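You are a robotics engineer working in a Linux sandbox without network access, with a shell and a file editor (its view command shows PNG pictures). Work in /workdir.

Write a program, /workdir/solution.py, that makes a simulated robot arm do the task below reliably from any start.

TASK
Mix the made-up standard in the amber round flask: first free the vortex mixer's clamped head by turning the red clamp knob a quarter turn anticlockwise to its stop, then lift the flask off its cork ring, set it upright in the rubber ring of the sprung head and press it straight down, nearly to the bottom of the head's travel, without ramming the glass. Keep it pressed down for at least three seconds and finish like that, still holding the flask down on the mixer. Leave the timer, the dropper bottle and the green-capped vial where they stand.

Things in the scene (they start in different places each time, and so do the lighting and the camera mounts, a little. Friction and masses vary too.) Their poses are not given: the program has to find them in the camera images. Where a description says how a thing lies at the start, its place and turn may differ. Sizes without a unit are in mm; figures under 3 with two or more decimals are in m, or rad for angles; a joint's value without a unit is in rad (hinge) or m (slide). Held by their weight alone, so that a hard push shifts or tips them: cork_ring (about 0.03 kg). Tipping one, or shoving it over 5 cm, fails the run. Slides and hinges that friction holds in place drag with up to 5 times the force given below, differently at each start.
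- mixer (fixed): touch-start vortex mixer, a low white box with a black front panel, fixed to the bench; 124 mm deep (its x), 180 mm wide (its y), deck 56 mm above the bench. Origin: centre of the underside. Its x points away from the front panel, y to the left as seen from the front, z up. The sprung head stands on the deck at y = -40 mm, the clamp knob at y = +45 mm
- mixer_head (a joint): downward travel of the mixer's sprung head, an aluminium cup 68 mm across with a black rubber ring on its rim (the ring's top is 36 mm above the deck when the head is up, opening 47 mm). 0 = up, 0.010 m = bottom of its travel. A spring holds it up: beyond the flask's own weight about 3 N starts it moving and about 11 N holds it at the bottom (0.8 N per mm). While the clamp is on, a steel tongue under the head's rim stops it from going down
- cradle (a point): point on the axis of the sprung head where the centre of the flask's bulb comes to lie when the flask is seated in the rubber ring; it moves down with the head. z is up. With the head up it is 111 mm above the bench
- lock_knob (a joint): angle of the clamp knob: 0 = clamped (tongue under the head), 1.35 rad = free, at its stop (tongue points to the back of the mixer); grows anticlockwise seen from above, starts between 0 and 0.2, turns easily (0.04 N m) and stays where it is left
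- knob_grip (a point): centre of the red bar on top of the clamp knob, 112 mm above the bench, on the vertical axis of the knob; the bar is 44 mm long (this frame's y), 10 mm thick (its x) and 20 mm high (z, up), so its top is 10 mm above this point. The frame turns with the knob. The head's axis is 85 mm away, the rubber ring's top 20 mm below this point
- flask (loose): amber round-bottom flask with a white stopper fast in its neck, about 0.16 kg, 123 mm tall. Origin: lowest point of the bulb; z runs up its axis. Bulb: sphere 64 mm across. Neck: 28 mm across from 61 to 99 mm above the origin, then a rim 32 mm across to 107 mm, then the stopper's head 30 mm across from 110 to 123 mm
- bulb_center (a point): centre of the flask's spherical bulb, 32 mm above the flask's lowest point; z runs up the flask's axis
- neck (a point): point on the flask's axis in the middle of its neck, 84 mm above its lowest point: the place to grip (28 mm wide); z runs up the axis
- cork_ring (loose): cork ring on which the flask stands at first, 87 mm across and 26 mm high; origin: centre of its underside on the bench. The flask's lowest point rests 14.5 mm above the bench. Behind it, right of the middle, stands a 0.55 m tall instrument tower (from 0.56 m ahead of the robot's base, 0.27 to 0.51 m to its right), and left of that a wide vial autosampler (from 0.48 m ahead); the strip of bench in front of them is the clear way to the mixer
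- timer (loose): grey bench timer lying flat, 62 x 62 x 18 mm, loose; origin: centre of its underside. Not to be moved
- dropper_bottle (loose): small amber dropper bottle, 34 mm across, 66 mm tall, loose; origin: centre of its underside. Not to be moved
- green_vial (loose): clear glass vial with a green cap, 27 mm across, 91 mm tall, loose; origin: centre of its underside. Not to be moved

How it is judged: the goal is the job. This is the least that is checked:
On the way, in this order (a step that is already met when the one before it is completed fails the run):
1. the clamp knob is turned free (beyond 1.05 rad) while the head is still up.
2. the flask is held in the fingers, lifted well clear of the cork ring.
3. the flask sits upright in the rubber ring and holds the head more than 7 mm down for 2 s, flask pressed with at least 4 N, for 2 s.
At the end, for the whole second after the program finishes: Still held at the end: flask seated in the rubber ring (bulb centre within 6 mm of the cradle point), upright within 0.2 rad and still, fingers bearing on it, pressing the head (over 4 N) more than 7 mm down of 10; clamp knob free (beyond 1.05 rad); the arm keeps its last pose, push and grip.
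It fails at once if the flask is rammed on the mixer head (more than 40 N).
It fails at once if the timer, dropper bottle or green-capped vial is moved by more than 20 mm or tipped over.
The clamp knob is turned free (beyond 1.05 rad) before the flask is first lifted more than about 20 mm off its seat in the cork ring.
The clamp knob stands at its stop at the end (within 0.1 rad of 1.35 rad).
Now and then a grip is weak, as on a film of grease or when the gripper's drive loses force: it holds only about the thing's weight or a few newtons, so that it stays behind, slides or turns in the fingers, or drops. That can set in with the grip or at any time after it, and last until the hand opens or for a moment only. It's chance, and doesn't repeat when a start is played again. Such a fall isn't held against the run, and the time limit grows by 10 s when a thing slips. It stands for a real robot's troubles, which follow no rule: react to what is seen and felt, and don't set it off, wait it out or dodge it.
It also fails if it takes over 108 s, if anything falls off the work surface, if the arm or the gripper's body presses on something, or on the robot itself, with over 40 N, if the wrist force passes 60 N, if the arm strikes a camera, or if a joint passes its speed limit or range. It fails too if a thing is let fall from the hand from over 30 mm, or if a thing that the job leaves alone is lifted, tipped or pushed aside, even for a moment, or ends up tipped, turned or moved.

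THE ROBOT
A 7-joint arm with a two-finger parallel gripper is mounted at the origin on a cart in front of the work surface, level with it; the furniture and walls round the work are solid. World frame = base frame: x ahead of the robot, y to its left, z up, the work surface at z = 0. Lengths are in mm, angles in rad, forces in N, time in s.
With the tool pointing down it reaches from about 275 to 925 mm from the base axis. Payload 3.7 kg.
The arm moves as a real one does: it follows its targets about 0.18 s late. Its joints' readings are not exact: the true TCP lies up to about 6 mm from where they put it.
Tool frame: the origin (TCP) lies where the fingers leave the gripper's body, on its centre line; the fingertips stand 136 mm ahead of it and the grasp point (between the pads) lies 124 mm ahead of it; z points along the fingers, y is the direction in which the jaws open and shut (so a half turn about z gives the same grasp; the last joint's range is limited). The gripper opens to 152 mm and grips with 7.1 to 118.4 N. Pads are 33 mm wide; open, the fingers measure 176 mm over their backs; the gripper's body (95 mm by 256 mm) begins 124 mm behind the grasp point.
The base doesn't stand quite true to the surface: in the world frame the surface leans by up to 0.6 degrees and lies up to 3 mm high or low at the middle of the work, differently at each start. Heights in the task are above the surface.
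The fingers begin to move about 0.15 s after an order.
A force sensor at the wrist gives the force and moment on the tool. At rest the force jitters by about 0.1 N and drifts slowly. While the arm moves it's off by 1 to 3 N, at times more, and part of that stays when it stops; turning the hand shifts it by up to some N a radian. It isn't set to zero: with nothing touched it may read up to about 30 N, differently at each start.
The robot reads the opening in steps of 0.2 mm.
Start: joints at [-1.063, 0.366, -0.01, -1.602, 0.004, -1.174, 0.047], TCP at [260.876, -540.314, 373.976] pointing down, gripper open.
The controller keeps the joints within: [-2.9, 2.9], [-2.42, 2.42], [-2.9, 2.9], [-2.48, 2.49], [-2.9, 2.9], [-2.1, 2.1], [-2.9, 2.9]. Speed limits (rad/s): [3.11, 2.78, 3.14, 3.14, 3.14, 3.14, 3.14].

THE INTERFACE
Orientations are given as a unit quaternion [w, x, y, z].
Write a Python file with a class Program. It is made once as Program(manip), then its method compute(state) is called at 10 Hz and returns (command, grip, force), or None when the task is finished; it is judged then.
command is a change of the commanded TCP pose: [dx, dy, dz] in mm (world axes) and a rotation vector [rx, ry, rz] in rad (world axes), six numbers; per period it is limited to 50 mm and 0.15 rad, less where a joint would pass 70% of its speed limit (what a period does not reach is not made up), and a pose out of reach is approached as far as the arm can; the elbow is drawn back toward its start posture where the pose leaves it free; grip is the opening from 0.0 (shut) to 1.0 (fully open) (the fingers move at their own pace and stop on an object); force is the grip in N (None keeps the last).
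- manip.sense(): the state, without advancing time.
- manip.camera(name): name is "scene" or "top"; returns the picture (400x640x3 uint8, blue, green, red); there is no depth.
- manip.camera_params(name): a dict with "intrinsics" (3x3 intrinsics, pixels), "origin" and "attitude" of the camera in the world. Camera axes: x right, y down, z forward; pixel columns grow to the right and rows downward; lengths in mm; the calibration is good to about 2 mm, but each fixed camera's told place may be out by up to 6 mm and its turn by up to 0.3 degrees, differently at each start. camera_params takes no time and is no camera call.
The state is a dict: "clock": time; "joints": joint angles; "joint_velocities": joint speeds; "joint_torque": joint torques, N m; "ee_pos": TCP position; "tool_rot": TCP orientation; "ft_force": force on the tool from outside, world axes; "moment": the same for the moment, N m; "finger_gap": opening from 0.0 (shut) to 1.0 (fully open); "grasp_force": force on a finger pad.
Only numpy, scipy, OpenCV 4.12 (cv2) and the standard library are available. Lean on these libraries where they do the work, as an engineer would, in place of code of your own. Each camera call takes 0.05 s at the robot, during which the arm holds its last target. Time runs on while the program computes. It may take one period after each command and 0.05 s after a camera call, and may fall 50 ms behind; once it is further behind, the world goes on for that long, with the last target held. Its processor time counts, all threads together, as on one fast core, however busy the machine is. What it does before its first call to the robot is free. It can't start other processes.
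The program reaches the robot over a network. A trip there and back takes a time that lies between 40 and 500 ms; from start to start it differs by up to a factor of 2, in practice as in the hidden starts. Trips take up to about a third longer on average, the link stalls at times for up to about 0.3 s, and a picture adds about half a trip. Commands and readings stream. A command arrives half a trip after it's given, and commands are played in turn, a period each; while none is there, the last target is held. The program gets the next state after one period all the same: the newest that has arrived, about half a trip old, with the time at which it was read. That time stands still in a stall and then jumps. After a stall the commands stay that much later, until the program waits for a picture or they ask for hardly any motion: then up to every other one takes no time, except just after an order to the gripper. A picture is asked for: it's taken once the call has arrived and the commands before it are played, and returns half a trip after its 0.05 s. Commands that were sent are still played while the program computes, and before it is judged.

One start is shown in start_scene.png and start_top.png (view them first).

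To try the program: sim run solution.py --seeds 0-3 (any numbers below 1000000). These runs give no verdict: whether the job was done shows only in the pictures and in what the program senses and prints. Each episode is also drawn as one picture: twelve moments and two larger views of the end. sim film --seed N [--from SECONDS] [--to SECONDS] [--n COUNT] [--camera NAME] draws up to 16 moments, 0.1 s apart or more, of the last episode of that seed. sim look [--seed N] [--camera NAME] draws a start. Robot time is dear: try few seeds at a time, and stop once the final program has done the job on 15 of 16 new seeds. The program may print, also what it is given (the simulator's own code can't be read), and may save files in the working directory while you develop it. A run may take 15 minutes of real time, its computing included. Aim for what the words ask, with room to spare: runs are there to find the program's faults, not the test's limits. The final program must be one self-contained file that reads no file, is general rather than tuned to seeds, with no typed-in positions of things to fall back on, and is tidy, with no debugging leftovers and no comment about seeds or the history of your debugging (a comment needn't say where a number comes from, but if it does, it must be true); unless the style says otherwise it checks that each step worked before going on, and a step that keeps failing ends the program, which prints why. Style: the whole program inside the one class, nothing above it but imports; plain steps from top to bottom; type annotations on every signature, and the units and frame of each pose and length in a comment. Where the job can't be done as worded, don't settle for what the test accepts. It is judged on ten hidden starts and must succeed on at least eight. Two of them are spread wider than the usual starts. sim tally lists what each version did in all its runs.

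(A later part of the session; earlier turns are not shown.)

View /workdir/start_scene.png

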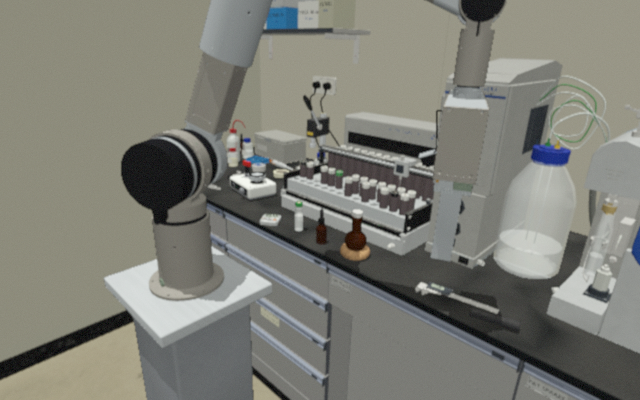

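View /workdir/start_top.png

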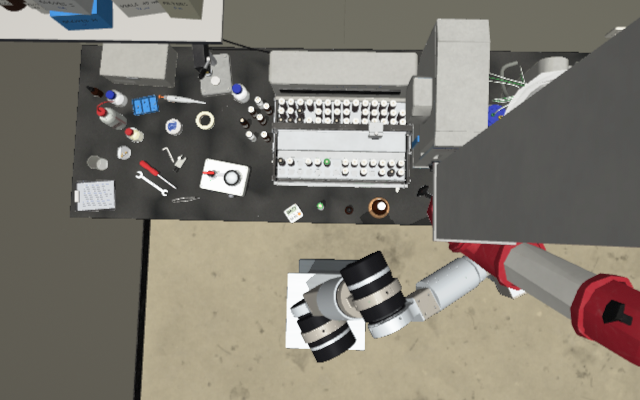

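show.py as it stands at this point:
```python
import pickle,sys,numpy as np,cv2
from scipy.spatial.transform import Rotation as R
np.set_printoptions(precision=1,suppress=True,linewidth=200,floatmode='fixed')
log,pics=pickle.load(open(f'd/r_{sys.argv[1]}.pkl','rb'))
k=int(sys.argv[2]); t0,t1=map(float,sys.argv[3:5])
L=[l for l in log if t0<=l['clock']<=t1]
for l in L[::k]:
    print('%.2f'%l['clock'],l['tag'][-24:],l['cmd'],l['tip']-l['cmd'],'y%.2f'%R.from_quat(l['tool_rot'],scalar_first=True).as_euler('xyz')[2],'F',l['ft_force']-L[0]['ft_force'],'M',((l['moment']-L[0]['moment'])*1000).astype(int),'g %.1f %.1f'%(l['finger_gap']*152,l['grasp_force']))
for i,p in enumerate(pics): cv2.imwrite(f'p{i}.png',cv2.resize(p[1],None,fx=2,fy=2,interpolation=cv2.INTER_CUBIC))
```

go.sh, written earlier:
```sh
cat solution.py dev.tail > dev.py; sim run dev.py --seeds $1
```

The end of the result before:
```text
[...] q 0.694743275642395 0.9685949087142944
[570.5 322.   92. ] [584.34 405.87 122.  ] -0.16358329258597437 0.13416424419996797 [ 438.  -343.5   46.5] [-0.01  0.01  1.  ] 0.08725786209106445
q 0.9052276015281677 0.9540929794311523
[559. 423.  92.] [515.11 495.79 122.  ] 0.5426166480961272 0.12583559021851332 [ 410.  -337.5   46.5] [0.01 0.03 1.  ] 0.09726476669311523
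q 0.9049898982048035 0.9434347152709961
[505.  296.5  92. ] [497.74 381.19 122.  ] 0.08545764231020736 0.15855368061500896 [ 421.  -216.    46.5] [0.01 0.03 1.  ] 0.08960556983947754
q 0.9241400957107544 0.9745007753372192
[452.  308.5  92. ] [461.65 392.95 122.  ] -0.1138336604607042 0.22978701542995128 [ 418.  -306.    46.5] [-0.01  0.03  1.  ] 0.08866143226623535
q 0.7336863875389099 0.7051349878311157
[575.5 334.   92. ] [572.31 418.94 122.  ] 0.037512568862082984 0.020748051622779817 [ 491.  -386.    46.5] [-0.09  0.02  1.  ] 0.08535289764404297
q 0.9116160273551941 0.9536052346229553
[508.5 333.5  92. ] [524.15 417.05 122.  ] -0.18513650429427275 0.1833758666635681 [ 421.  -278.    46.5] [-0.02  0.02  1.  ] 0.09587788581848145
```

```bash
cd /workdir; sh go.sh 0-1
```

```text
seed 0: ran (54.73 s, 0.05 s of it while the program computed)
  peaks (forces smoothed over 0.04 s; joint_speed as a share of its limit): {'wrist_N': 21.65, 'joint_speed': 0.39}
  printed:
    mixer [570. 320.  92.] [597.59 400.4  122.  ] -0.3305897182340476 0.16445692493356767
    squeeze 15.590766002098636 [-14.83  -3.04  11.93] [-5.19  0.87 -5.02]
    squeeze 43.791710388247644 [ 0.41  5.25 -0.78] [-4.78  3.29 -5.02]
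    q 0.8371931910514832 0.951767086982727
    flask [ 424.  -248.    46.5] [-0.01  0.03  1.  ]
    knob (array([570., 320.,  92.]), array([598.28, 400.16, 122.  ]), np.float64(-0.3391487591884148), np.float64(1.3600826343346373))
    grip 27.74239244491081
    gap 27.74239244491081 seat [565.22 323.29 163.98]
    Done
    log 311198
seed 1: ran (58.97 s, 0.05 s of it while the program computed)
  peaks (forces smoothed over 0.04 s; joint_speed as a share of its limit): {'wrist_N': 23.39, 'joint_speed': 0.39}
  printed:
    mixer [559. 423.  92.] [515.1  495.79 122.  ] 0.5426675867418647 0.1253513585388084
    squeeze 9.858866736621195 [2.13 1.58 1.  ] [  0.13   0.11 -10.86]
    squeeze 43.791710388247644 [ 5.61 -8.86  0.03] [  3.61  -4.3  -10.86]
    q 0.9068409204483032 0.9555782675743103
    flask [ 410.  -337.5   46.5] [0.01 0.03 1.  ]
    knob (array([559., 423.,  92.]), array([515.06, 495.76, 122.  ]), np.float64(0.5433266726429995), np.float64(1.3561184555115051))
    grip 27.74239244491081
    gap 27.74239244491081 seat [562.61 418.7  158.14]
    Done
    log 326298
seed 0 drawn, picture: /workdir/pics/film_11_0.png
seed 1 drawn, picture: /workdir/pics/film_11_1.png
2 run
```

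```bash
cd /workdir; python3 show.py 311198 2 0 40.5 | cut -c1-150; python3 show.py 311198 1 38 60
```

View /workdir/pics/film_11_0.png

```text
0.00 turn_knob/travel/move [ 261.4 -537.9  237.3] [-0.7 -1.9 -0.0] y-1.12 F [0.0 0.0 0.0] M [0 0 0] g 152.0 0.0
0.45 turn_knob/travel/move [ 266.7 -523.2  237.3] [ -6.0 -16.7  -0.0] y-1.12 F [ 0.1 -0.0  0.1] M [-5  1  1] g 152.0 0.0
0.65 turn_knob/travel/move [ 276.7 -495.3  237.4] [-15.7 -44.1  -0.3] y-1.12 F [-0.2 -1.0  0.5] M [-169   11   -2] g 138.0 0.0
0.85 turn_knob/travel/move [ 290.8 -455.9  237.5] [-24.3 -68.4  -1.2] y-1.13 F [ 0.4 -1.3 -0.1] M [-56 -36   0] g 94.2 0.0
1.05 turn_knob/travel/move [ 308.5 -406.6  237.6] [-32.2 -90.7   0.5] y-1.15 F [-0.4 -0.4  0.2] M [-46  38  -2] g 49.1 0.0
1.25 turn_knob/travel/move [ 329.1 -349.1  237.8] [ -38.7 -109.9    0.8] y-1.17 F [-0.4 -0.0 -0.1] M [5 0 6] g 9.4 0.0
1.45 turn_knob/travel/move [ 352.0 -285.0  238.0] [ -45.8 -128.0    0.9] y-1.21 F [-0.0 -1.7 -0.2] M [-22  -2  15] g 6.0 0.0
1.65 turn_knob/travel/move [ 376.8 -216.0  238.2] [ -51.7 -141.7    0.9] y-1.25 F [0.2 0.4 1.3] M [-5 25 15] g 6.0 0.0
1.85 turn_knob/travel/move [ 402.7 -143.7  238.4] [ -53.9 -150.2    0.9] y-1.30 F [ 1.1 -0.5 -0.7] M [21  5 15] g 6.0 0.0
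2.05 turn_knob/travel/move [429.2 -69.7 238.6] [ -55.8 -156.4    1.0] y-1.34 F [1.9 0.0 0.3] M [18  8 17] g 6.0 0.0
2.25 turn_knob/travel/move [455.7   4.2 238.8] [ -56.5 -159.2    1.1] y-1.39 F [ 1.0 -0.4  1.2] M [26  4 24] g 6.0 0.0
2.45 turn_knob/travel/move [481.6  76.5 239.1] [ -57.2 -158.4    1.1] y-1.43 F [ 0.4  0.9 -0.7] M [ 61 -33  27] g 6.0 0.0
2.65 turn_knob/travel/move [506.3 145.6 239.3] [ -57.8 -154.5    1.9] y-1.48 F [ 0.9 -0.3  0.4] M [80  8 32] g 6.0 0.0
2.85 turn_knob/travel/move [529.3 209.7 239.4] [ -53.6 -146.7    2.3] y-1.53 F [ 1.1 -1.3  0.9] M [92  0 35] g 6.0 0.0
3.05 turn_knob/travel/move [549.9 267.2 239.6] [ -49.4 -135.1    2.6] y-1.57 F [ 0.2 -1.4  1.5] M [110 -14  32] g 6.0 0.0
3.25 turn_knob/travel/move [567.5 316.4 239.8] [ -43.8 -119.7    3.0] y-1.61 F [ 0.8 -0.5  0.5] M [135 -17  32] g 6.0 0.0
3.45 turn_knob/travel/move [581.6 355.8 239.9] [ -37.1 -100.5    3.3] y-1.65 F [ 0.2 -0.1  1.1] M [155 -27  33] g 6.0 0.0
3.65 turn_knob/travel/move [591.6 383.7 240.0] [-29.8 -76.0   3.5] y-1.68 F [ 0.1 -0.2 -0.8] M [156 -37  31] g 6.0 0.0
3.85 turn_knob/travel/move [596.9 398.5 240.0] [-22.0 -46.7   3.8] y-1.70 F [1.6 0.1 0.2] M [186 -33  31] g 6.0 0.0
4.05 turn_knob/move [597.6 400.4 236.6] [-12.4 -19.2   7.2] y-1.72 F [1.1 0.1 0.1] M [188 -51  33] g 6.0 0.0
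4.25 turn_knob/move [597.6 400.4 214.1] [-4.2 -3.8 28.8] y-1.73 F [ 1.0 -0.2  0.4] M [213 -69  38] g 6.0 0.0
4.45 turn_knob/move [597.6 400.4 181.7] [-0.8 -3.0 55.9] y-1.74 F [ 0.8  0.2 -0.5] M [175 -21  36] g 6.0 0.0
4.65 turn_knob/move [597.6 400.4 152.6] [ 4.2 -0.5 68.3] y-1.74 F [ 1.6 -0.2  0.6] M [170 -51  29] g 6.0 0.0
4.85 turn_knob/move [597.6 400.4 140.0] [ 1.4 -0.8 47.2] y-1.74 F [ 0.8 -1.1 -0.6] M [148 -28  36] g 6.0 0.0
5.05 turn_knob/settle [597.6 400.4 140.0] [ 0.5 -0.8 17.6] y-1.74 F [ 0.6 -0.7 -0.8] M [151 -36  31] g 6.0 0.0
5.25 turn_knob/settle [597.6 400.4 140.0] [-0.1 -0.8  2.7] y-1.74 F [ 0.6 -1.1 -0.5] M [155 -37  36] g 6.0 0.0
5.45 turn_knob/settle [597.6 400.4 140.0] [-0.2 -0.7  1.1] y-1.74 F [ 0.7 -0.3  0.2] M [150 -48  28] g 6.0 0.0
5.65 turn_knob/settle [597.6 400.4 140.0] [-1.3 -1.5 -0.0] y-1.74 F [ 0.5 -0.2  0.3] M [151 -44  35] g 6.0 0.0
5.85 turn_knob/settle [597.6 400.4 140.0] [-2.6 -2.3 -1.3] y-1.74 F [ 0.9 -0.3 -0.0] M [159 -55  37] g 6.0 0.0
6.05 turn_knob/settle [597.6 400.4 140.0] [-1.3 -1.4 -0.3] y-1.74 F [ 0.8 -0.2  0.2] M [164 -55  31] g 6.0 0.0
6.25 turn_knob/settle [597.6 400.4 140.0] [-0.4 -0.8  0.4] y-1.74 F [ 0.6 -0.3 -0.1] M [147 -47  29] g 6.0 0.0
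6.45 turn_knob/touch_down [597.6 400.4 138.8] [-0.1 -0.5  1.8] y-1.74 F [ 0.7 -0.2 -0.1] M [153 -38  32] g 6.0 0.0
6.65 turn_knob/touch_down [597.6 400.4 137.6] [ 0.0 -0.5  3.0] y-1.74 F [ 0.8 -0.3 -0.1] M [165 -43  39] g 6.0 0.0
6.85 turn_knob/touch_down [597.6 400.4 136.4] [-0.1 -0.6  3.2] y-1.74 F [ 1.1 -0.2  0.3] M [174 -50  32] g 6.0 0.0
7.05 turn_knob/touch_down [597.6 400.4 135.2] [-0.0 -0.5  3.2] y-1.74 F [ 0.7 -0.4  0.2] M [148 -40  33] g 6.0 0.0
7.25 turn_knob/touch_down [597.6 400.4 134.0] [ 0.0 -0.5  3.2] y-1.74 F [ 0.6 -0.1 -0.2] M [153 -45  38] g 6.0 0.0
7.45 turn_knob/touch_down [597.6 400.4 132.8] [ 0.0 -0.5  3.2] y-1.74 F [ 0.8 -0.2  0.1] M [150 -43  35] g 6.0 0.0
7.65 turn_knob/touch_down [597.6 400.4 131.6] [ 0.0 -0.5  3.3] y-1.74 F [ 0.7 -0.4  0.0] M [162 -42  38] g 6.0 0.0
7.85 turn_knob/touch_down [597.6 400.4 130.4] [ 0.1 -0.4  3.3] y-1.74 F [ 0.9 -0.2  0.1] M [153 -48  35] g 6.0 0.0
8.05 turn_knob/touch_down [597.6 400.4 129.2] [ 0.2 -0.4  3.4] y-1.74 F [ 0.8 -0.0 -0.1] M [160 -56  32] g 6.0 0.0
8.25 turn_knob/touch_down [597.6 400.4 128.0] [ 0.3 -0.3  3.5] y-1.74 F [ 0.8 -0.5  0.3] M [153 -41  30] g 6.0 0.0
8.45 turn_knob/move [597.6 400.4 134.7] [ 0.4 -0.2 -3.8] y-1.74 F [-0.5 -0.3 10.4] M [262 354  46] g 6.0 4.9
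8.65 turn_knob/settle [597.6 400.4 137.0] [ 0.4 -0.2 -6.2] y-1.74 F [-0.2 -0.1 14.8] M [433 319  41] g 6.0 7.4
8.85 turn_knob/settle [597.6 400.4 137.0] [ 1.5  0.8 -4.9] y-1.74 F [ 0.8  0.1 -0.3] M [176 -75  35] g 6.0 0.0
9.05 turn_knob/settle [597.6 400.4 137.0] [ 0.2 -0.3 -3.2] y-1.74 F [ 0.4 -0.7  0.1] M [152 -44  35] g 6.0 0.0
9.25 turn_knob/open_to [597.6 400.4 137.0] [-0.3 -0.7 -2.7] y-1.74 F [ 0.6 -0.3  0.1] M [162 -41  29] g 6.0 0.0
9.45 turn_knob/open_to [597.6 400.4 137.0] [-0.3 -0.7 -1.4] y-1.74 F [ 0.7 -0.3  0.2] M [158 -39  35] g 6.0 0.0
9.65 turn_knob/open_to [597.6 400.4 137.0] [ 0.1 -0.5  0.5] y-1.74 F [ 0.8 -0.6  0.2] M [155 -39  32] g 18.3 0.0
9.85 turn_knob/move [597.6 400.4 133.9] [ 0.0 -0.5  3.9] y-1.74 F [ 0.8 -0.4  0.1] M [143 -32  34] g 56.9 0.0
10.05 turn_knob/move [597.6 400.4 120.1] [ 0.1 -0.5 17.9] y-1.74 F [ 0.6 -0.5 -0.2] M [147 -35  37] g 60.3 0.0
10.25 turn_knob/settle [597.6 400.4 117.0] [ 0.1 -0.6 21.1] y-1.74 F [-0.9 -1.2 -0.0] M [ 40 101  29] g 60.3 0.0
10.45 turn_knob/settle [597.6 400.4 117.0] [ 3.8  1.9 14.4] y-1.74 F [ 0.6  0.4 -0.1] M [146 -28  38] g 60.3 0.0
10.65 turn_knob/settle [597.6 400.4 117.0] [0.6 0.1 2.9] y-1.74 F [ 1.0 -0.6 -0.1] M [144 -32  34] g 60.3 0.0
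10.85 turn_knob/settle [597.6 400.4 117.0] [ 0.3 -0.2  1.4] y-1.74 F [ 0.7 -0.4  0.1] M [151 -35  36] g 60.3 0.0
11.05 turn_knob/close [597.6 400.4 117.0] [ 0.1 -0.4  1.0] y-1.74 F [ 0.9 -0.2  0.2] M [144 -45  35] g 60.3 0.0
11.25 turn_knob/close [597.6 400.4 117.0] [ 0.0 -0.5  0.8] y-1.74 F [ 0.7 -0.3  0.1] M [154 -35  34] g 60.3 0.0
11.45 turn_knob/close [597.6 400.4 117.0] [-0.1 -0.6  0.6] y-1.74 F [ 0.6 -0.3 -0.1] M [151 -40  37] g 26.8 0.0
11.65 turn_knob/close [597.6 400.4 117.0] [-2.6  0.5  0.2] y-1.74 F [-14.6  -4.8  13.5] M [-965 4291  264] g 15.6 7.3
11.85 turn_knob/open_to [597.6 400.4 117.0] [-2.6  0.4  0.2] y-1.74 F [-14.0  -3.4  12.1] M [-529 4122  243] g 15.6 7.2
12.05 turn_knob/open_to [597.6 400.4 117.0] [-2.7  0.5  0.2] y-1.73 F [-13.5  -3.7  10.6] M [-700 4011  242] g 15.4 7.0
12.25 turn_knob/open_to [597.6 400.4 117.0] [-1.9  0.2  0.3] y-1.74 F [1.3 1.0 0.2] M [262 -94  35] g 27.3 0.0
12.45 turn_knob/open_to [597.6 400.4 117.0] [-1.5 -0.5  0.3] y-1.74 F [ 0.4 -0.1  0.3] M [158 -39  31] g 71.1 0.0
12.65 turn_knob/move [597.4 400.4 117.0] [-1.4 -1.1 -0.7] y-1.74 F [ 0.8 -0.1  0.0] M [158 -37  38] g 93.8 0.0
12.85 turn_knob/move [596.9 400.5 117.0] [-0.7 -1.4 -0.8] y-1.73 F [ 0.6 -0.1  0.1] M [163 -52  35] g 94.2 0.0
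13.05 turn_knob/move [596.1 400.6 117.0] [-0.0 -0.3 -0.9] y-1.68 F [ 0.7 -0.9  0.2] M [113 -34  19] g 94.2 0.0
13.25 turn_knob/move [595.2 400.8 117.0] [ 1.6  2.8 -2.9] y-1.53 F [0.7 0.2 0.3] M [136 -22  24] g 94.2 0.0
13.45 turn_knob/move [594.3 400.9 117.0] [ 1.1  2.2 -5.1] y-1.31 F [0.1 0.9 1.2] M [ 81 -23  14] g 94.2 0.0
13.65 turn_knob/move [593.5 401.1 117.0] [ 1.2  2.3 -4.9] y-1.05 F [-0.7  0.1 -0.3] M [ 28 -14  -6] g 94.2 0.0
13.85 turn_knob/move [592.8 401.2 117.0] [ 0.9  2.4 -5.0] y-0.78 F [-1.0  0.1  0.5] M [-34 -28 -24] g 94.2 0.0
14.05 turn_knob/move [592.5 401.3 117.0] [ 0.4  2.6 -5.0] y-0.53 F [-1.2  0.6  0.2] M [-78 -57 -62] g 94.2 0.0
14.25 turn_knob/settle [592.4 401.3 117.0] [-0.3  2.8 -5.0] y-0.33 F [-0.8 -0.4 -0.1] M [-119  -90  -80] g 94.2 0.0
14.45 turn_knob/settle [592.4 401.3 117.0] [-0.7  3.1 -4.9] y-0.21 F [-1.2 -0.1 -0.1] M [-139  -94 -105] g 94.2 0.0
14.65 turn_knob/settle [592.4 401.3 117.0] [ 1.4  0.4 -3.5] y-0.17 F [-1.5 -0.3  0.1] M [-119  -86 -106] g 94.2 0.0
14.85 turn_knob/settle [592.4 401.3 117.0] [ 0.9 -3.0 -1.0] y-0.17 F [-1.3 -0.4  0.1] M [-153  -93 -115] g 94.2 0.0
15.05 turn_knob/settle [592.4 401.3 117.0] [-2.2 -3.1 -1.4] y-0.17 F [-1.9 -0.8 -0.2] M [-180  -30 -117] g 94.2 0.0
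15.25 turn_knob/settle [592.4 401.3 117.0] [-0.8 -1.3  1.0] y-0.17 F [-1.1 -0.0  0.1] M [-143  -96 -114] g 94.2 0.0
15.45 turn_knob/settle [592.4 401.3 117.0] [ 0.5 -0.2  2.8] y-0.17 F [-0.9 -0.0  0.1] M [-141  -83 -108] g 94.2 0.0
15.65 turn_knob/settle [592.4 401.3 117.0] [1.0 0.1 4.1] y-0.17 F [-0.9 -0.7 -0.2] M [-159  -68 -108] g 94.2 0.0
15.85 turn_knob/settle [592.4 401.3 117.0] [ 0.8 -0.0  3.1] y-0.17 F [-1.2 -0.1 -0.0] M [-161  -68 -107] g 94.2 0.0
16.05 turn_knob/settle [592.4 401.3 117.0] [ 0.3 -0.3  1.1] y-0.17 F [-1.3 -0.3 -0.0] M [-145  -87 -105] g 94.2 0.0
16.25 turn_knob/close [592.4 401.3 117.0] [ 0.3 -0.3  0.8] y-0.17 F [-1.2 -0.2  0.0] M [-147  -81 -111] g 94.2 0.0
16.45 turn_knob/close [592.4 401.3 117.0] [ 0.3 -0.3  0.7] y-0.17 F [-1.3 -0.1  0.0] M [-148  -85 -116] g 94.2 0.0
16.65 turn_knob/close [592.4 401.3 117.0] [ 0.3 -0.3  0.7] y-0.17 F [-1.2 -0.2  0.0] M [-158  -73 -120] g 82.1 0.0
16.85 turn_knob/close [592.4 401.3 117.0] [0.7 2.7 0.9] y-0.17 F [ 0.5  3.6 -2.8] M [ 340 -440  -75] g 43.8 4.7
17.05 turn_knob/open_to [592.4 401.3 117.0] [0.8 2.6 0.9] y-0.17 F [-0.8  5.1 -0.7] M [1323 -159 -144] g 43.8 7.1
17.25 turn_knob/open_to [592.4 401.3 117.0] [0.8 2.6 0.9] y-0.17 F [-1.3  5.1 -0.5] M [1259  -82 -140] g 43.8 7.1
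17.45 turn_knob/open_to [592.4 401.3 117.0] [1.4 1.0 0.7] y-0.17 F [-1.4 -0.3 -0.3] M [-161  -78 -115] g 56.2 0.0
17.65 turn_knob/move [592.4 401.4 117.0] [1.7 0.1 0.7] y-0.17 F [-0.9  0.1 -0.1] M [-129 -105 -108] g 69.7 0.0
17.85 turn_knob/move [592.5 401.6 117.0] [ 0.7 -0.4  0.8] y-0.17 F [-1.3  0.0 -0.2] M [-141  -72 -104] g 69.9 0.0
18.05 turn_knob/move [592.5 402.0 117.0] [ 0.3 -0.7  0.8] y-0.23 F [-1.3 -0.2  0.3] M [-140  -70  -91] g 69.9 0.0
18.25 turn_knob/move [592.6 402.4 117.0] [ 0.2 -0.8  0.7] y-0.37 F [-1.9 -0.8 -0.4] M [-118  -37  -75] g 69.9 0.0
18.45 turn_knob/move [592.7 402.8 117.0] [ 0.0 -0.8  0.6] y-0.59 F [-1.3  0.1  0.2] M [-79 -28 -46] g 69.9 0.0
18.65 turn_knob/move [592.7 403.2 117.0] [-0.1 -0.8  0.6] y-0.85 F [-0.8  0.6 -0.8] M [-26   2 -20] g 69.9 0.0
18.85 turn_knob/move [592.8 403.5 117.0] [-0.1 -0.7  0.5] y-1.12 F [-0.4  1.0 -0.3] M [29  3  8] g 69.9 0.0
19.05 turn_knob/move [592.8 403.7 117.0] [-0.1 -0.6  0.5] y-1.37 F [ 0.1 -0.4  0.2] M [81 -9 27] g 69.9 0.0
19.25 turn_knob/settle [592.8 403.7 117.0] [ 0.0 -0.4  0.5] y-1.57 F [-0.6 -0.2  0.2] M [125 -16  24] g 69.9 0.0
19.45 turn_knob/settle [592.8 403.7 117.0] [ 0.2 -0.4  0.5] y-1.69 F [0.3 0.0 0.2] M [135 -32  28] g 69.9 0.0
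19.65 turn_knob/settle [592.8 403.7 117.0] [-0.9  1.3  0.2] y-1.73 F [0.7 0.0 0.5] M [139 -28  32] g 69.9 0.0
19.85 turn_knob/settle [592.8 403.7 117.0] [-1.0  3.7 -1.8] y-1.73 F [ 0.4 -0.3 -0.3] M [182 -34  32] g 69.9 0.0
20.05 turn_knob/settle [592.8 403.7 117.0] [-0.9  0.3 -0.8] y-1.74 F [ 0.5 -0.6 -0.3] M [147 -52  39] g 69.9 0.0
20.25 turn_knob/settle [592.8 403.7 117.0] [-0.2 -0.6  0.7] y-1.74 F [ 0.7 -0.2  0.1] M [162 -49  39] g 69.9 0.0
20.45 turn_knob/close [592.8 403.7 117.0] [-0.0 -0.6  0.8] y-1.74 F [ 0.7 -0.2 -0.0] M [157 -46  39] g 69.9 0.0
20.65 turn_knob/close [592.8 403.7 117.0] [-0.0 -0.5  0.7] y-1.74 F [ 0.8 -0.2  0.0] M [162 -40  42] g 69.9 0.0
20.85 turn_knob/close [592.8 403.7 117.0] [-0.0 -0.5  0.7] y-1.74 F [ 0.7 -0.3 -0.0] M [152 -40  36] g 57.8 0.0
21.05 turn_knob/close [592.8 403.7 117.0] [-0.0 -0.5  0.7] y-1.74 F [ 0.8 -0.2 -0.0] M [158 -38  38] g 14.0 0.0
21.25 turn_knob/close [592.8 403.7 117.0] [-0.9 -0.2  0.7] y-1.74 F [-2.9 -0.3  2.8] M [111 990 -26] g 9.9 14.0
21.45 turn_knob/move [592.8 403.7 117.0] [-0.9 -0.2  0.7] y-1.74 F [-3.3  0.4  3.3] M [ 383 1124  -47] g 9.9 14.0
21.65 turn_knob/move [592.8 403.7 117.0] [-0.8 -0.3  0.7] y-1.74 F [-4.5  0.9  4.5] M [ 403 1467 -150] g 9.9 14.0
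21.85 turn_knob/move [592.8 403.7 117.0] [-0.8 -0.3  0.8] y-1.71 F [-4.0  0.7  5.5] M [ 433 1482 -164] g 9.9 14.0
22.05 turn_knob/move [592.8 403.7 117.0] [-0.6 -0.3  0.8] y-1.63 F [-4.7  0.7  5.1] M [ 415 1422 -161] g 9.9 14.0
22.25 turn_knob/move [592.8 403.7 117.0] [-0.4 -0.4  0.8] y-1.51 F [-5.0  0.6  5.1] M [ 384 1337 -167] g 9.9 14.0
22.45 turn_knob/move [592.8 403.7 117.0] [-0.2 -0.4  0.9] y-1.35 F [-4.3  1.4  4.7] M [ 340 1214 -165] g 9.9 14.0
22.65 turn_knob/move [592.8 403.7 117.0] [ 0.1 -0.4  1.0] y-1.18 F [-4.8  0.9  5.0] M [ 303 1075 -188] g 9.9 14.0
22.85 turn_knob/move [592.8 403.7 117.0] [ 0.4 -0.3  1.0] y-1.00 F [-3.3  1.4  4.0] M [ 259  931 -197] g 9.9 14.0
23.05 turn_knob/move [592.8 403.7 117.0] [ 0.6 -0.2  1.0] y-0.84 F [-4.7  0.6  5.1] M [ 221  784 -220] g 9.9 14.0
23.25 turn_knob/move [592.8 403.7 117.0] [ 0.7 -0.2  1.1] y-0.69 F [-3.8  0.9  4.4] M [ 195  676 -236] g 9.9 14.0
23.45 turn_knob/settle [592.8 403.7 117.0] [ 0.8 -0.1  1.1] y-0.57 F [-4.0  0.8  4.1] M [ 159  586 -236] g 9.9 14.0
23.65 turn_knob/settle [592.8 403.7 117.0] [ 0.8 -0.0  1.1] y-0.51 F [-4.3 -0.1  4.5] M [ -89  753 -601] g 10.3 14.4
23.85 turn_knob/settle [592.8 403.7 117.0] [ 1.1 -0.5  1.1] y-0.48 F [-7.3  9.1  3.1] M [2686 1944 -531] g 11.0 14.3
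24.05 turn_knob/open_to [592.8 403.7 117.0] [ 0.9 -0.6  1.0] y-0.48 F [-4.5 10.7  5.8] M [2929 1048 -540] g 11.0 14.4
24.25 turn_knob/open_to [592.8 403.7 117.0] [ 0.7 -0.7  1.0] y-0.48 F [-1.0 12.7  6.5] M [3503  146 -535] g 11.0 14.4
24.45 turn_knob/open_to [592.8 403.7 117.0] [ 1.7 -3.6  1.3] y-0.48 F [-2.0 -0.3  0.8] M [-103   41  -53] g 23.4 0.0
24.65 rise/move [592.8 403.7 120.4] [ 2.8 -3.4  0.1] y-0.48 F [-1.2  0.1  0.3] M [-114  -16  -61] g 59.6 0.0
24.85 rise/move [592.8 403.7 143.6] [  1.2  -0.9 -24.0] y-0.48 F [-0.8  0.1 -0.2] M [-90 -20 -64] g 61.9 0.0
25.05 rise/move [592.8 403.7 178.5] [ -0.3  -0.7 -57.8] y-0.48 F [-0.7 -0.0 -0.4] M [-92 -36 -63] g 61.9 0.0
25.25 rise/move [592.8 403.7 213.4] [ -1.5  -1.4 -78.3] y-0.48 F [ 0.1 -1.6 -1.2] M [-92 -48 -76] g 61.9 0.0
25.45 rise/move [592.8 403.7 236.6] [  0.3  -0.4 -63.5] y-0.48 F [-1.2  0.1 -0.1] M [-82 -47 -74] g 61.9 0.0
25.65 pick/travel/move [592.1 400.9 240.0] [  1.5   2.3 -32.1] y-0.48 F [-1.0  0.0  0.1] M [-102  -44  -63] g 61.9 0.0
26.14 pick/travel/move [586.4 379.8 240.0] [ 6.5 23.4 -0.2] y-0.48 F [-0.7  0.0 -0.1] M [-99 -39 -69] g 61.9 0.0
26.34 pick/travel/move [576.0 341.0 240.0] [17.2 61.1  2.5] y-0.48 F [1.0 1.1 0.9] M [  75 -231  -71] g 61.9 0.0
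26.54 pick/travel/move [561.8 288.0 240.0] [22.8 98.3  2.3] y-0.46 F [-0.5  2.0 -0.6] M [ 46 -16 -71] g 61.9 0.0
26.74 pick/travel/move [544.8 224.4 240.0] [ 30.8 124.0   2.2] y-0.43 F [-1.6  0.0 -0.1] M [-32 -78 -74] g 61.9 0.0
< truncated lines 133-200 >
...] y0.00 F [-0.1 -0.3  0.0] M [-8  0 -3] g 27.7 45.0
38.23 press/settle [565.2 323.3 184.0] [ 0.1 -0.4  0.5] y-0.00 F [ 0.2 -0.5  0.0] M [-18   7   0] g 27.7 45.0
38.33 press [565.2 323.3 183.2] [ 0.2 -0.3  1.4] y-0.00 F [ 0.5 -0.4 -0.2] M [-17   1  -5] g 27.7 45.0
38.43 press [565.2 323.3 182.4] [ 0.3 -0.3  2.2] y-0.00 F [ 0.3 -0.6  0.1] M [-19   1  -3] g 27.7 45.0
38.53 press [565.2 323.3 181.6] [ 0.4 -0.2  3.1] y-0.00 F [ 0.3 -0.3  0.0] M [-15   0  -4] g 27.7 45.0
38.63 press [565.2 323.3 180.8] [ 0.4 -0.2  3.9] y-0.00 F [ 0.2 -0.3 -0.1] M [-23  14  -3] g 27.7 45.0
38.73 press [565.2 323.3 180.0] [ 0.4 -0.2  4.6] y-0.00 F [ 0.3 -0.1 -0.0] M [-17  -4  -2] g 27.7 45.0
38.83 press [565.2 323.3 179.2] [ 0.2 -0.4  5.0] y-0.00 F [ 0.2 -0.2  0.1] M [-6  8 -4] g 27.7 45.0
38.93 press [565.2 323.3 178.4] [-0.2 -0.6  5.2] y-0.00 F [ 0.4 -0.2 -0.1] M [-15  -8   3] g 27.7 45.0
39.03 press [565.2 323.3 177.6] [ 0.3 -0.3  5.3] y-0.00 F [ 0.5 -0.3 -0.3] M [  0 -14 -10] g 27.7 45.0
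39.13 press [565.2 323.3 176.8] [ 0.7 -0.1  5.5] y-0.00 F [ 0.0  0.0 -0.1] M [-8 13 -2] g 27.7 45.0
39.23 press [565.2 323.3 176.0] [1.0 0.1 5.7] y-0.00 F [-0.1  0.2 -0.2] M [-7 16  0] g 27.7 45.0
39.33 press [565.2 323.3 175.2] [1.2 0.3 5.9] y-0.00 F [-0.0  0.1  0.2] M [ 0 12  0] g 27.7 45.0
39.43 press [565.2 323.3 174.4] [1.5 0.5 6.1] y-0.00 F [ 0.1 -0.3  0.1] M [-12  14   1] g 27.7 45.0
39.53 press [565.2 323.3 173.6] [1.8 0.6 6.3] y-0.00 F [ 0.1 -0.2 -0.0] M [-10  20  -5] g 27.7 45.0
39.63 press [565.2 323.3 172.8] [2.1 0.8 6.5] y-0.00 F [ 0.4 -0.0  0.3] M [-15  26   2] g 27.7 45.0
39.73 press [565.2 323.3 172.0] [2.3 1.0 6.7] y-0.00 F [ 0.2 -0.3  0.3] M [-15  17  -3] g 27.7 45.0
39.83 press [565.2 323.3 171.2] [2.3 1.0 6.6] y-0.00 F [ 0.6 -0.1  0.1] M [  0 -24   2] g 27.7 45.0
39.93 press [565.2 323.3 170.4] [1.2 0.3 5.9] y-0.00 F [ 0.2 -0.3  0.3] M [-10  31  -3] g 27.7 45.0
40.03 press [565.2 323.3 169.6] [0.8 0.0 5.5] y-0.00 F [ 0.1  0.1 -0.3] M [-20  12   2] g 27.7 45.0
40.13 press [565.2 323.3 168.8] [ 0.6 -0.1  5.3] y-0.00 F [ 0.1 -0.1 -0.1] M [-2 12 -5] g 27.7 45.0
40.23 press [565.2 323.3 168.0] [ 0.4 -0.2  5.2] y-0.00 F [ 0.1 -0.2  0.0] M [-17   7  -2] g 27.7 45.0
40.33 press [565.2 323.3 167.2] [ 0.4 -0.2  5.2] y-0.00 F [ 0.4 -0.2 -0.3] M [-10   9 -10] g 27.7 45.0
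40.43 press [565.2 323.3 166.4] [ 0.3 -0.3  5.1] y-0.00 F [ 0.2 -0.2  0.1] M [-4 10  0] g 27.7 45.0
40.53 press [565.2 323.3 165.6] [ 0.3 -0.3  5.1] y-0.00 F [ 0.4 -0.2  0.3] M [-7  5  2] g 27.7 45.0
40.63 press [565.2 323.3 164.8] [ 0.3 -0.3  5.1] y-0.00 F [ 0.1 -0.1  0.3] M [-10  15 -11] g 27.7 45.0
40.73 press [565.2 323.3 164.0] [ 0.3 -0.3  5.1] y-0.00 F [ 0.2 -0.3  0.3] M [-5 11 -9] g 27.7 45.0
40.83 press [565.2 323.3 163.2] [ 0.2 -0.3  5.1] y-0.00 F [-0.3 -0.0  0.5] M [10 99  0] g 27.7 45.0
40.93 press [565.2 323.3 162.4] [ 0.2 -0.3  5.1] y-0.00 F [-0.5  0.1  1.3] M [ 18 209  -1] g 27.7 45.0
41.03 press [565.2 323.3 161.6] [ 0.1 -0.2  5.2] y0.00 F [-1.0  0.1  1.9] M [ 42 304   3] g 27.7 45.0
41.13 press [565.2 323.3 161.3] [ 0.1 -0.2  4.7] y0.00 F [-1.3  0.3  2.5] M [ 95 408  11] g 27.7 45.0
41.23 press [565.2 323.3 161.0] [ 0.0 -0.1  4.2] y0.00 F [-1.4  0.1  2.8] M [144 506  -2] g 27.7 45.0
41.33 press [565.2 323.3 160.7] [ 0.0 -0.1  3.7] y0.00 F [-1.7  0.8  4.0] M [257 611  -3] g 27.7 45.0
41.43 press [565.2 323.3 160.4] [ 0.2 -0.0  3.4] y0.00 F [-1.6  0.7  5.3] M [257 635  -7] g 27.7 45.0
41.53 press [565.2 323.3 160.1] [ 0.3 -0.0  2.9] y0.00 F [-1.9  0.7  6.1] M [314 655   1] g 27.7 45.0
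41.63 press [565.2 323.3 159.8] [ 0.3 -0.1  2.7] y0.00 F [-2.0  1.2  6.3] M [370 662   1] g 27.7 45.0
41.73 press [565.2 323.3 159.5] [ 0.3 -0.1  2.6] y0.00 F [-2.1  1.2  6.8] M [397 674   8] g 27.7 45.0
41.83 press [565.2 323.3 159.2] [ 0.3 -0.1  2.6] y0.00 F [-2.1  1.0  7.0] M [397 685   3] g 27.7 45.0
41.93 press [565.2 323.3 158.9] [ 0.4 -0.1  2.6] y0.00 F [-2.1  1.1  7.4] M [395 692   6] g 27.7 45.0
42.03 press [565.2 323.3 158.6] [ 0.4 -0.1  2.6] y0.00 F [-2.1  1.0  7.4] M [395 694  -5] g 27.7 45.0
42.13 press [565.2 323.3 158.3] [ 0.4 -0.1  2.6] y0.00 F [-1.9  0.9  7.6] M [393 692  -5] g 27.7 45.0
42.23 press [565.2 323.3 158.0] [ 0.4 -0.1  2.7] y0.00 F [-2.0  1.1  8.2] M [396 696   8] g 27.7 45.0
42.33 press [565.2 323.3 157.7] [ 0.4 -0.0  2.7] y0.00 F [-2.2  0.8  8.0] M [391 716  -1] g 27.7 45.0
42.43 press [565.2 323.3 157.4] [ 0.4 -0.0  2.7] y0.00 F [-2.1  1.0  8.4] M [388 715   5] g 27.7 45.0
42.53 press [565.2 323.3 157.1] [ 0.5 -0.0  2.7] y0.00 F [-2.4  0.9  8.5] M [386 708   5] g 27.7 45.0
42.63 press [565.2 323.3 156.8] [ 0.5 -0.0  2.8] y0.00 F [-2.2  0.9  8.9] M [389 720   4] g 27.7 45.0
42.73 press [565.2 323.3 156.5] [ 0.5 -0.0  2.7] y0.00 F [-2.2  1.0  9.1] M [369 718   2] g 27.7 45.0
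42.83 press [565.2 323.3 156.2] [ 0.5 -0.0  2.6] y0.00 F [-2.0  1.0  9.3] M [387 738   0] g 27.7 45.0
42.93 press [565.2 323.3 155.9] [ 0.5 -0.0  2.6] y0.00 F [-2.3  1.2  9.6] M [385 736   4] g 27.7 45.0
43.03 press [565.2 323.3 155.6] [ 0.6 -0.0  2.6] y0.00 F [-2.3  1.1 10.2] M [397 740   7] g 27.7 45.0
43.13 press [565.2 323.3 155.3] [ 0.6 -0.0  2.6] y0.00 F [-2.4  1.0 10.2] M [376 739   4] g 27.7 45.0
43.23 press [565.2 323.3 155.0] [ 0.6 -0.0  2.7] y0.00 F [-2.4  1.1 10.5] M [381 743   8] g 27.7 45.0
43.33 press [565.2 323.3 154.7] [0.6 0.0 2.7] y0.00 F [-2.3  1.1 10.8] M [388 749   8] g 27.7 45.0
43.43 press [565.2 323.3 154.4] [0.6 0.0 2.7] y0.00 F [-2.3  1.2 10.7] M [375 754   0] g 27.7 45.0
43.53 press [565.2 323.3 154.4] [0.6 0.0 2.4] y0.00 F [-2.5  1.0 11.0] M [385 762   3] g 27.7 45.0
43.63 press [565.2 323.3 154.4] [0.7 0.0 2.2] y0.00 F [-2.3  0.9 11.1] M [377 741   0] g 27.7 45.0
43.73 press [565.2 323.3 154.4] [0.7 0.0 1.9] y0.00 F [-2.5  1.3 11.5] M [380 754   4] g 27.7 45.0
43.83 press [565.2 323.3 154.4] [0.7 0.0 1.6] y0.00 F [-2.4  1.2 11.7] M [385 756   0] g 27.7 45.0
43.93 press [565.2 323.3 154.4] [0.7 0.0 1.5] y0.00 F [-2.4  1.1 11.5] M [376 754   0] g 27.7 45.0
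44.03 press [565.2 323.3 154.4] [0.7 0.0 1.5] y0.00 F [-2.5  0.9 11.8] M [390 757   6] g 27.7 45.0
44.13 press [565.2 323.3 154.4] [0.7 0.0 1.4] y0.00 F [-2.4  1.0 11.8] M [391 739   2] g 27.7 45.0
44.23 press [565.2 323.3 154.4] [0.7 0.0 1.4] y0.00 F [-2.3  1.1 11.7] M [411 728   3] g 27.7 45.0
44.33 press [565.2 323.3 154.4] [0.7 0.0 1.4] y0.00 F [-2.5  1.0 11.8] M [415 715  -1] g 27.7 45.0
44.43 press [565.2 323.3 154.4] [ 0.6 -0.0  1.4] y0.00 F [-2.2  1.3 11.8] M [430 707   2] g 27.7 45.0
44.53 press [565.2 323.3 154.4] [ 0.6 -0.0  1.4] y0.00 F [-2.1  1.3 11.8] M [442 698  -2] g 27.7 45.0
44.63 press [565.2 323.3 154.4] [ 0.6 -0.0  1.3] y0.00 F [-2.1  1.1 11.8] M [449 679  10] g 27.7 45.0
44.73 press [565.2 323.3 154.4] [ 0.6 -0.0  1.3] y0.00 F [-2.2  1.4 11.6] M [461 674   7] g 27.7 45.0
44.83 press [565.2 323.3 154.4] [ 0.6 -0.0  1.3] y0.00 F [-2.1  1.2 11.9] M [471 664   9] g 27.7 45.0
44.93 press [565.2 323.3 154.4] [ 0.6 -0.0  1.3] y0.00 F [-2.0  1.6 11.7] M [490 644   7] g 27.7 45.0
45.03 press [565.2 323.3 154.4] [ 0.5 -0.0  1.3] y0.00 F [-2.1  1.4 12.1] M [491 642   0] g 27.7 45.0
45.13 press [565.2 323.3 154.4] [ 0.5 -0.0  1.2] y0.00 F [-2.0  1.3 11.9] M [505 629   7] g 27.7 45.0
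45.23 press [565.2 323.3 154.4] [ 0.5 -0.0  1.2] y0.00 F [-2.1  1.4 11.9] M [502 621   4] g 27.7 45.0
45.33 press [565.2 323.3 154.4] [ 0.5 -0.0  1.2] y0.00 F [-1.9  1.4 11.8] M [513 611   1] g 27.7 45.0
45.43 press [565.2 323.3 154.4] [ 0.5 -0.1  1.2] y0.00 F [-2.0  1.3 11.8] M [529 611   6] g 27.7 45.0
45.53 press/move [566.2 323.3 154.4] [-0.5 -0.1  1.2] y0.00 F [-1.8  1.5 12.0] M [536 599   5] g 27.7 45.0
45.63 press/move [567.2 323.3 154.4] [-1.5 -0.1  1.2] y0.00 F [-1.7  1.6 12.0] M [543 595   8] g 27.7 45.0
45.73 press [567.2 323.3 154.4] [-1.6 -0.1  1.2] y0.00 F [-1.8  1.6 12.0] M [544 583   6] g 27.7 45.0
45.83 press [567.2 323.3 154.4] [-1.6 -0.1  1.1] y0.00 F [-1.6  1.5 11.9] M [599 570   6] g 27.7 45.0
45.93 press [567.2 323.3 154.4] [-1.6 -0.1  0.6] y0.00 F [-1.7  2.3 12.5] M [695 509  -7] g 27.7 45.0
46.03 press [567.2 323.3 154.4] [-1.8 -0.2 -0.0] y0.00 F [-1.1  2.3 12.6] M [861 381 -10] g 27.7 45.0
46.13 press [567.2 323.3 154.4] [-1.8 -0.2 -0.4] y0.00 F [-1.1  2.7 17.2] M [920 353 -14] g 27.7 45.0
46.23 press [567.2 323.3 154.4] [-1.8 -0.2 -0.4] y0.00 F [-1.1  2.8 16.9] M [923 340 -23] g 27.7 45.0
46.33 press [567.2 323.3 154.4] [-1.8 -0.2 -0.4] y0.00 F [-1.2  2.7 17.0] M [929 356 -16] g 27.7 45.0
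46.43 press [567.2 323.3 154.4] [-1.8 -0.2 -0.4] y0.00 F [-0.9  2.8 16.9] M [927 347 -24] g 27.7 45.0
46.53 press [567.2 323.3 154.4] [-1.8 -0.2 -0.4] y0.00 F [-1.1  2.6 16.9] M [929 345 -25] g 27.7 45.0
46.63 press [567.2 323.3 154.4] [-1.8 -0.2 -0.4] y0.00 F [-1.0  2.7 17.0] M [928 348 -30] g 27.7 45.0
46.73 press/move [565.2 323.3 154.4] [ 0.2 -0.2 -0.4] y0.00 F [-0.9  2.6 16.9] M [934 348 -25] g 27.7 45.0
46.83 press/move [563.2 323.3 154.4] [ 2.2 -0.2 -0.4] y0.00 F [-1.1  2.8 17.0] M [929 342 -24] g 27.7 45.0
46.93 press [563.2 323.3 154.4] [ 2.2 -0.2 -0.4] y0.00 F [-0.9  2.8 16.9] M [927 350 -25] g 27.7 45.0
47.03 press [563.2 323.3 154.4] [ 2.2 -0.2 -0.4] y0.00 F [-1.0  2.8 16.9] M [927 350 -34] g 27.7 45.0
47.13 press [563.2 323.3 154.4] [ 2.2 -0.3 -0.3] y0.00 F [-1.2  3.8 15.0] M [1285  382  -25] g 27.7 45.0
47.23 press [563.2 323.3 154.4] [ 2.3  0.0 -0.3] y0.00 F [-1.4  1.5 13.5] M [475 474 -34] g 27.7 45.0
47.33 press [563.2 323.3 154.4] [ 2.2  0.0 -0.5] y0.00 F [-1.0  1.4 21.8] M [499 353 -32] g 27.7 45.0
47.43 press [563.2 323.3 154.4] [ 2.2  0.0 -0.5] y0.00 F [-1.0  1.5 22.9] M [523 354 -34] g 27.7 45.0
47.53 press [563.2 323.3 154.4] [ 2.2  0.0 -0.5] y0.00 F [-1.1  1.2 23.1] M [531 352 -23] g 27.7 45.0
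47.63 press [563.2 323.3 154.4] [ 2.3  0.0 -0.5] y0.00 F [-1.1  1.5 23.1] M [548 349 -31] g 27.7 45.0
47.73 press [563.2 323.3 154.4] [ 2.3  0.0 -0.5] y0.00 F [-1.2  1.5 22.9] M [559 357 -33] g 27.7 45.0
47.83 press [563.2 323.3 154.4] [ 2.3  0.0 -0.5] y0.00 F [-1.1  1.6 22.7] M [578 359 -30] g 27.7 45.0
47.93 press/move [564.2 323.3 154.4] [ 1.3  0.0 -0.5] y0.00 F [-0.9  1.8 22.7] M [594 359 -38] g 27.7 45.0
48.03 press/move [565.2 323.3 154.4] [ 0.3  0.0 -0.5] y0.00 F [-1.0  1.6 22.3] M [596 358 -32] g 27.7 45.0
48.13 press [565.2 323.3 154.4] [ 0.3 -0.0 -0.5] y0.00 F [-1.0  1.6 22.3] M [615 357 -28] g 27.7 45.0
48.23 press [565.2 323.3 154.4] [ 0.3 -0.0 -0.5] y0.00 F [-1.1  1.8 22.1] M [635 359 -30] g 27.7 45.0
48.33 press [565.2 323.3 154.4] [ 0.3 -0.0 -0.5] y0.00 F [-1.0  1.7 22.3] M [627 365 -33] g 27.7 45.0
48.43 press [565.2 323.3 154.4] [ 0.3 -0.0 -0.5] y0.00 F [-1.1  1.8 22.1] M [623 360 -33] g 27.7 45.0
48.53 press [565.2 323.3 154.4] [ 0.3 -0.0 -0.5] y0.00 F [-1.1  1.8 22.1] M [631 357 -35] g 27.7 45.0
48.63 press [565.2 323.3 154.4] [ 0.3 -0.0 -0.5] y0.00 F [-1.0  1.7 22.1] M [632 355 -36] g 27.7 45.0
48.73 press [565.2 323.3 154.4] [ 0.3 -0.0 -0.5] y0.00 F [-1.1  1.8 22.2] M [628 354 -35] g 27.7 45.0
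48.83 press [565.2 323.3 154.4] [ 0.3 -0.0 -0.5] y0.00 F [-1.1  1.8 22.2] M [626 359 -29] g 27.7 45.0
48.93 press [565.2 323.3 154.4] [ 0.3 -0.0 -0.5] y0.00 F [-0.9  1.8 22.3] M [630 365 -29] g 27.7 45.0
49.03 press [565.2 323.3 154.4] [ 0.3 -0.0 -0.5] y0.00 F [-1.1  1.8 22.2] M [628 352 -30] g 27.7 45.0
49.13 press/move [565.2 324.3 154.4] [ 0.3 -1.0 -0.5] y0.00 F [-1.0  1.7 22.3] M [624 359 -30] g 27.7 45.0
49.23 press/move [565.2 325.3 154.4] [ 0.3 -2.0 -0.5] y0.00 F [-0.9  1.8 22.2] M [629 355 -25] g 27.7 45.0
49.33 press [565.2 325.3 154.4] [ 0.3 -2.0 -0.5] y0.00 F [-1.0  1.9 22.0] M [626 362 -31] g 27.7 45.0
49.43 press [565.2 325.3 154.4] [ 0.3 -2.0 -0.5] y0.00 F [-1.1  1.7 22.1] M [630 362 -30] g 27.7 45.0
49.53 press [565.2 325.3 154.4] [ 0.3 -2.0 -0.5] y0.00 F [-1.1  1.7 22.3] M [624 356 -26] g 27.7 45.0
49.63 press [565.2 325.3 154.4] [ 0.3 -2.0 -0.5] y0.00 F [-1.0  1.8 22.1] M [626 359 -31] g 27.7 45.0
49.73 press [565.2 325.3 154.4] [ 0.3 -2.0 -0.5] y0.00 F [-1.0  2.0 22.2] M [630 355 -37] g 27.7 45.0
49.83 press [565.2 325.3 154.4] [ 0.3 -2.0 -0.5] y0.00 F [-1.0  1.8 22.1] M [621 363 -32] g 27.7 45.0
49.93 press [565.2 325.3 154.4] [ 0.3 -2.0 -0.5] y0.00 F [-1.1  1.9 22.2] M [624 361 -29] g 27.7 45.0
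50.03 press [565.2 325.3 154.4] [ 0.3 -2.0 -0.5] y0.00 F [-1.1  1.8 22.1] M [630 360 -24] g 27.7 45.0
50.13 press [565.2 325.3 154.4] [ 0.3 -2.0 -0.5] y0.00 F [-0.9  1.9 22.0] M [633 362 -31] g 27.7 45.0
50.23 press [565.2 325.3 154.4] [ 0.3 -2.0 -0.5] y0.00 F [-0.9  1.8 22.2] M [632 356 -23] g 27.7 45.0
50.33 press/move [565.2 323.3 154.4] [ 0.3 -0.0 -0.5] y0.00 F [-1.1  1.8 22.2] M [633 358 -23] g 27.7 45.0
50.43 press/move [565.2 321.3 154.4] [ 0.3  2.0 -0.5] y0.00 F [-1.2  1.8 22.0] M [635 363 -29] g 27.7 45.0
50.53 press [565.2 321.3 154.4] [ 0.3  2.0 -0.5] y0.00 F [-1.0  1.9 22.0] M [620 365 -22] g 27.7 45.0
50.63 press [565.2 321.3 154.4] [ 0.3  2.0 -0.5] y0.00 F [-0.8  1.8 22.2] M [628 354 -29] g 27.7 45.0
50.73 press [565.2 321.3 154.4] [ 0.2  2.1 -0.5] y0.00 F [-0.8  1.2 23.5] M [362 277 -24] g 27.7 45.0
50.73 press [565.2 321.3 154.4] [ 0.2  2.1 -0.5] y0.00 F [-0.8  1.2 23.5] M [362 277 -24] g 27.7 45.0
50.93 press [565.2 321.3 154.4] [ 0.2  1.9 -0.5] y0.00 F [-0.8  2.3 22.5] M [750 285 -37] g 27.7 45.0
51.03 press [565.2 321.3 154.4] [ 0.2  1.9 -0.5] y0.00 F [-0.8  2.4 22.7] M [743 273 -47] g 27.7 45.0
51.13 press [565.2 321.3 154.4] [ 0.1  1.9 -0.5] y0.00 F [-0.8  2.3 22.6] M [760 272 -44] g 27.7 45.0
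51.23 press [565.2 321.3 154.4] [ 0.2  1.9 -0.5] y0.00 F [-0.9  2.4 22.6] M [767 263 -45] g 27.7 45.0
51.33 press [565.2 321.3 154.4] [ 0.1  1.9 -0.5] y0.00 F [-0.6  2.3 22.6] M [780 263 -45] g 27.7 45.0
51.43 press [565.2 321.3 154.4] [ 0.1  1.9 -0.5] y0.00 F [-0.7  2.3 22.5] M [782 269 -43] g 27.7 45.0
51.53 press/move [565.2 322.3 154.4] [ 0.2  0.9 -0.5] y0.00 F [-0.8  2.4 22.5] M [786 272 -41] g 27.7 45.0
51.63 press/move [565.2 323.3 154.4] [ 0.2 -0.1 -0.5] y0.00 F [-0.7  2.6 22.5] M [792 276 -41] g 27.7 45.0
51.73 press [565.2 323.3 154.4] [ 0.2 -0.1 -0.5] y0.00 F [-0.7  2.5 22.6] M [798 267 -55] g 27.7 45.0
51.83 press [565.2 323.3 154.4] [ 0.2 -0.1 -0.5] y0.00 F [-0.8  2.4 22.6] M [803 275 -47] g 27.7 45.0
51.93 press [565.2 323.3 154.4] [ 0.1 -0.1 -0.5] y0.00 F [-0.7  2.4 22.5] M [799 262 -37] g 27.7 45.0
52.03 press [565.2 323.3 154.4] [ 0.1 -0.1 -0.5] y0.00 F [-0.6  2.4 22.5] M [793 275 -43] g 27.7 45.0
52.13 press [565.2 323.3 154.4] [ 0.2 -0.1 -0.5] y0.00 F [-0.7  2.4 22.7] M [792 272 -44] g 27.7 45.0
52.23 press [565.2 323.3 154.4] [ 0.1 -0.1 -0.5] y0.00 F [-0.7  2.4 22.6] M [802 273 -40] g 27.7 45.0
52.33 press [565.2 323.3 154.4] [ 0.1 -0.1 -0.5] y0.00 F [-0.8  2.4 22.6] M [796 275 -50] g 27.7 45.0
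52.43 press [565.2 323.3 154.4] [ 0.1 -0.1 -0.5] y0.00 F [-0.8  2.5 22.5] M [800 267 -36] g 27.7 45.0
52.53 press [565.2 323.3 154.4] [ 0.2 -0.1 -0.5] y0.00 F [-0.9  2.4 22.5] M [798 267 -47] g 27.7 45.0
52.63 press [565.2 323.3 154.4] [ 0.2 -0.1 -0.5] y0.00 F [-0.7  2.4 22.6] M [791 264 -48] g 27.7 45.0
52.73  [565.2 323.3 154.4] [ 0.2 -0.1 -0.5] y0.00 F [-0.7  2.3 22.5] M [803 261 -48] g 27.7 45.0
```

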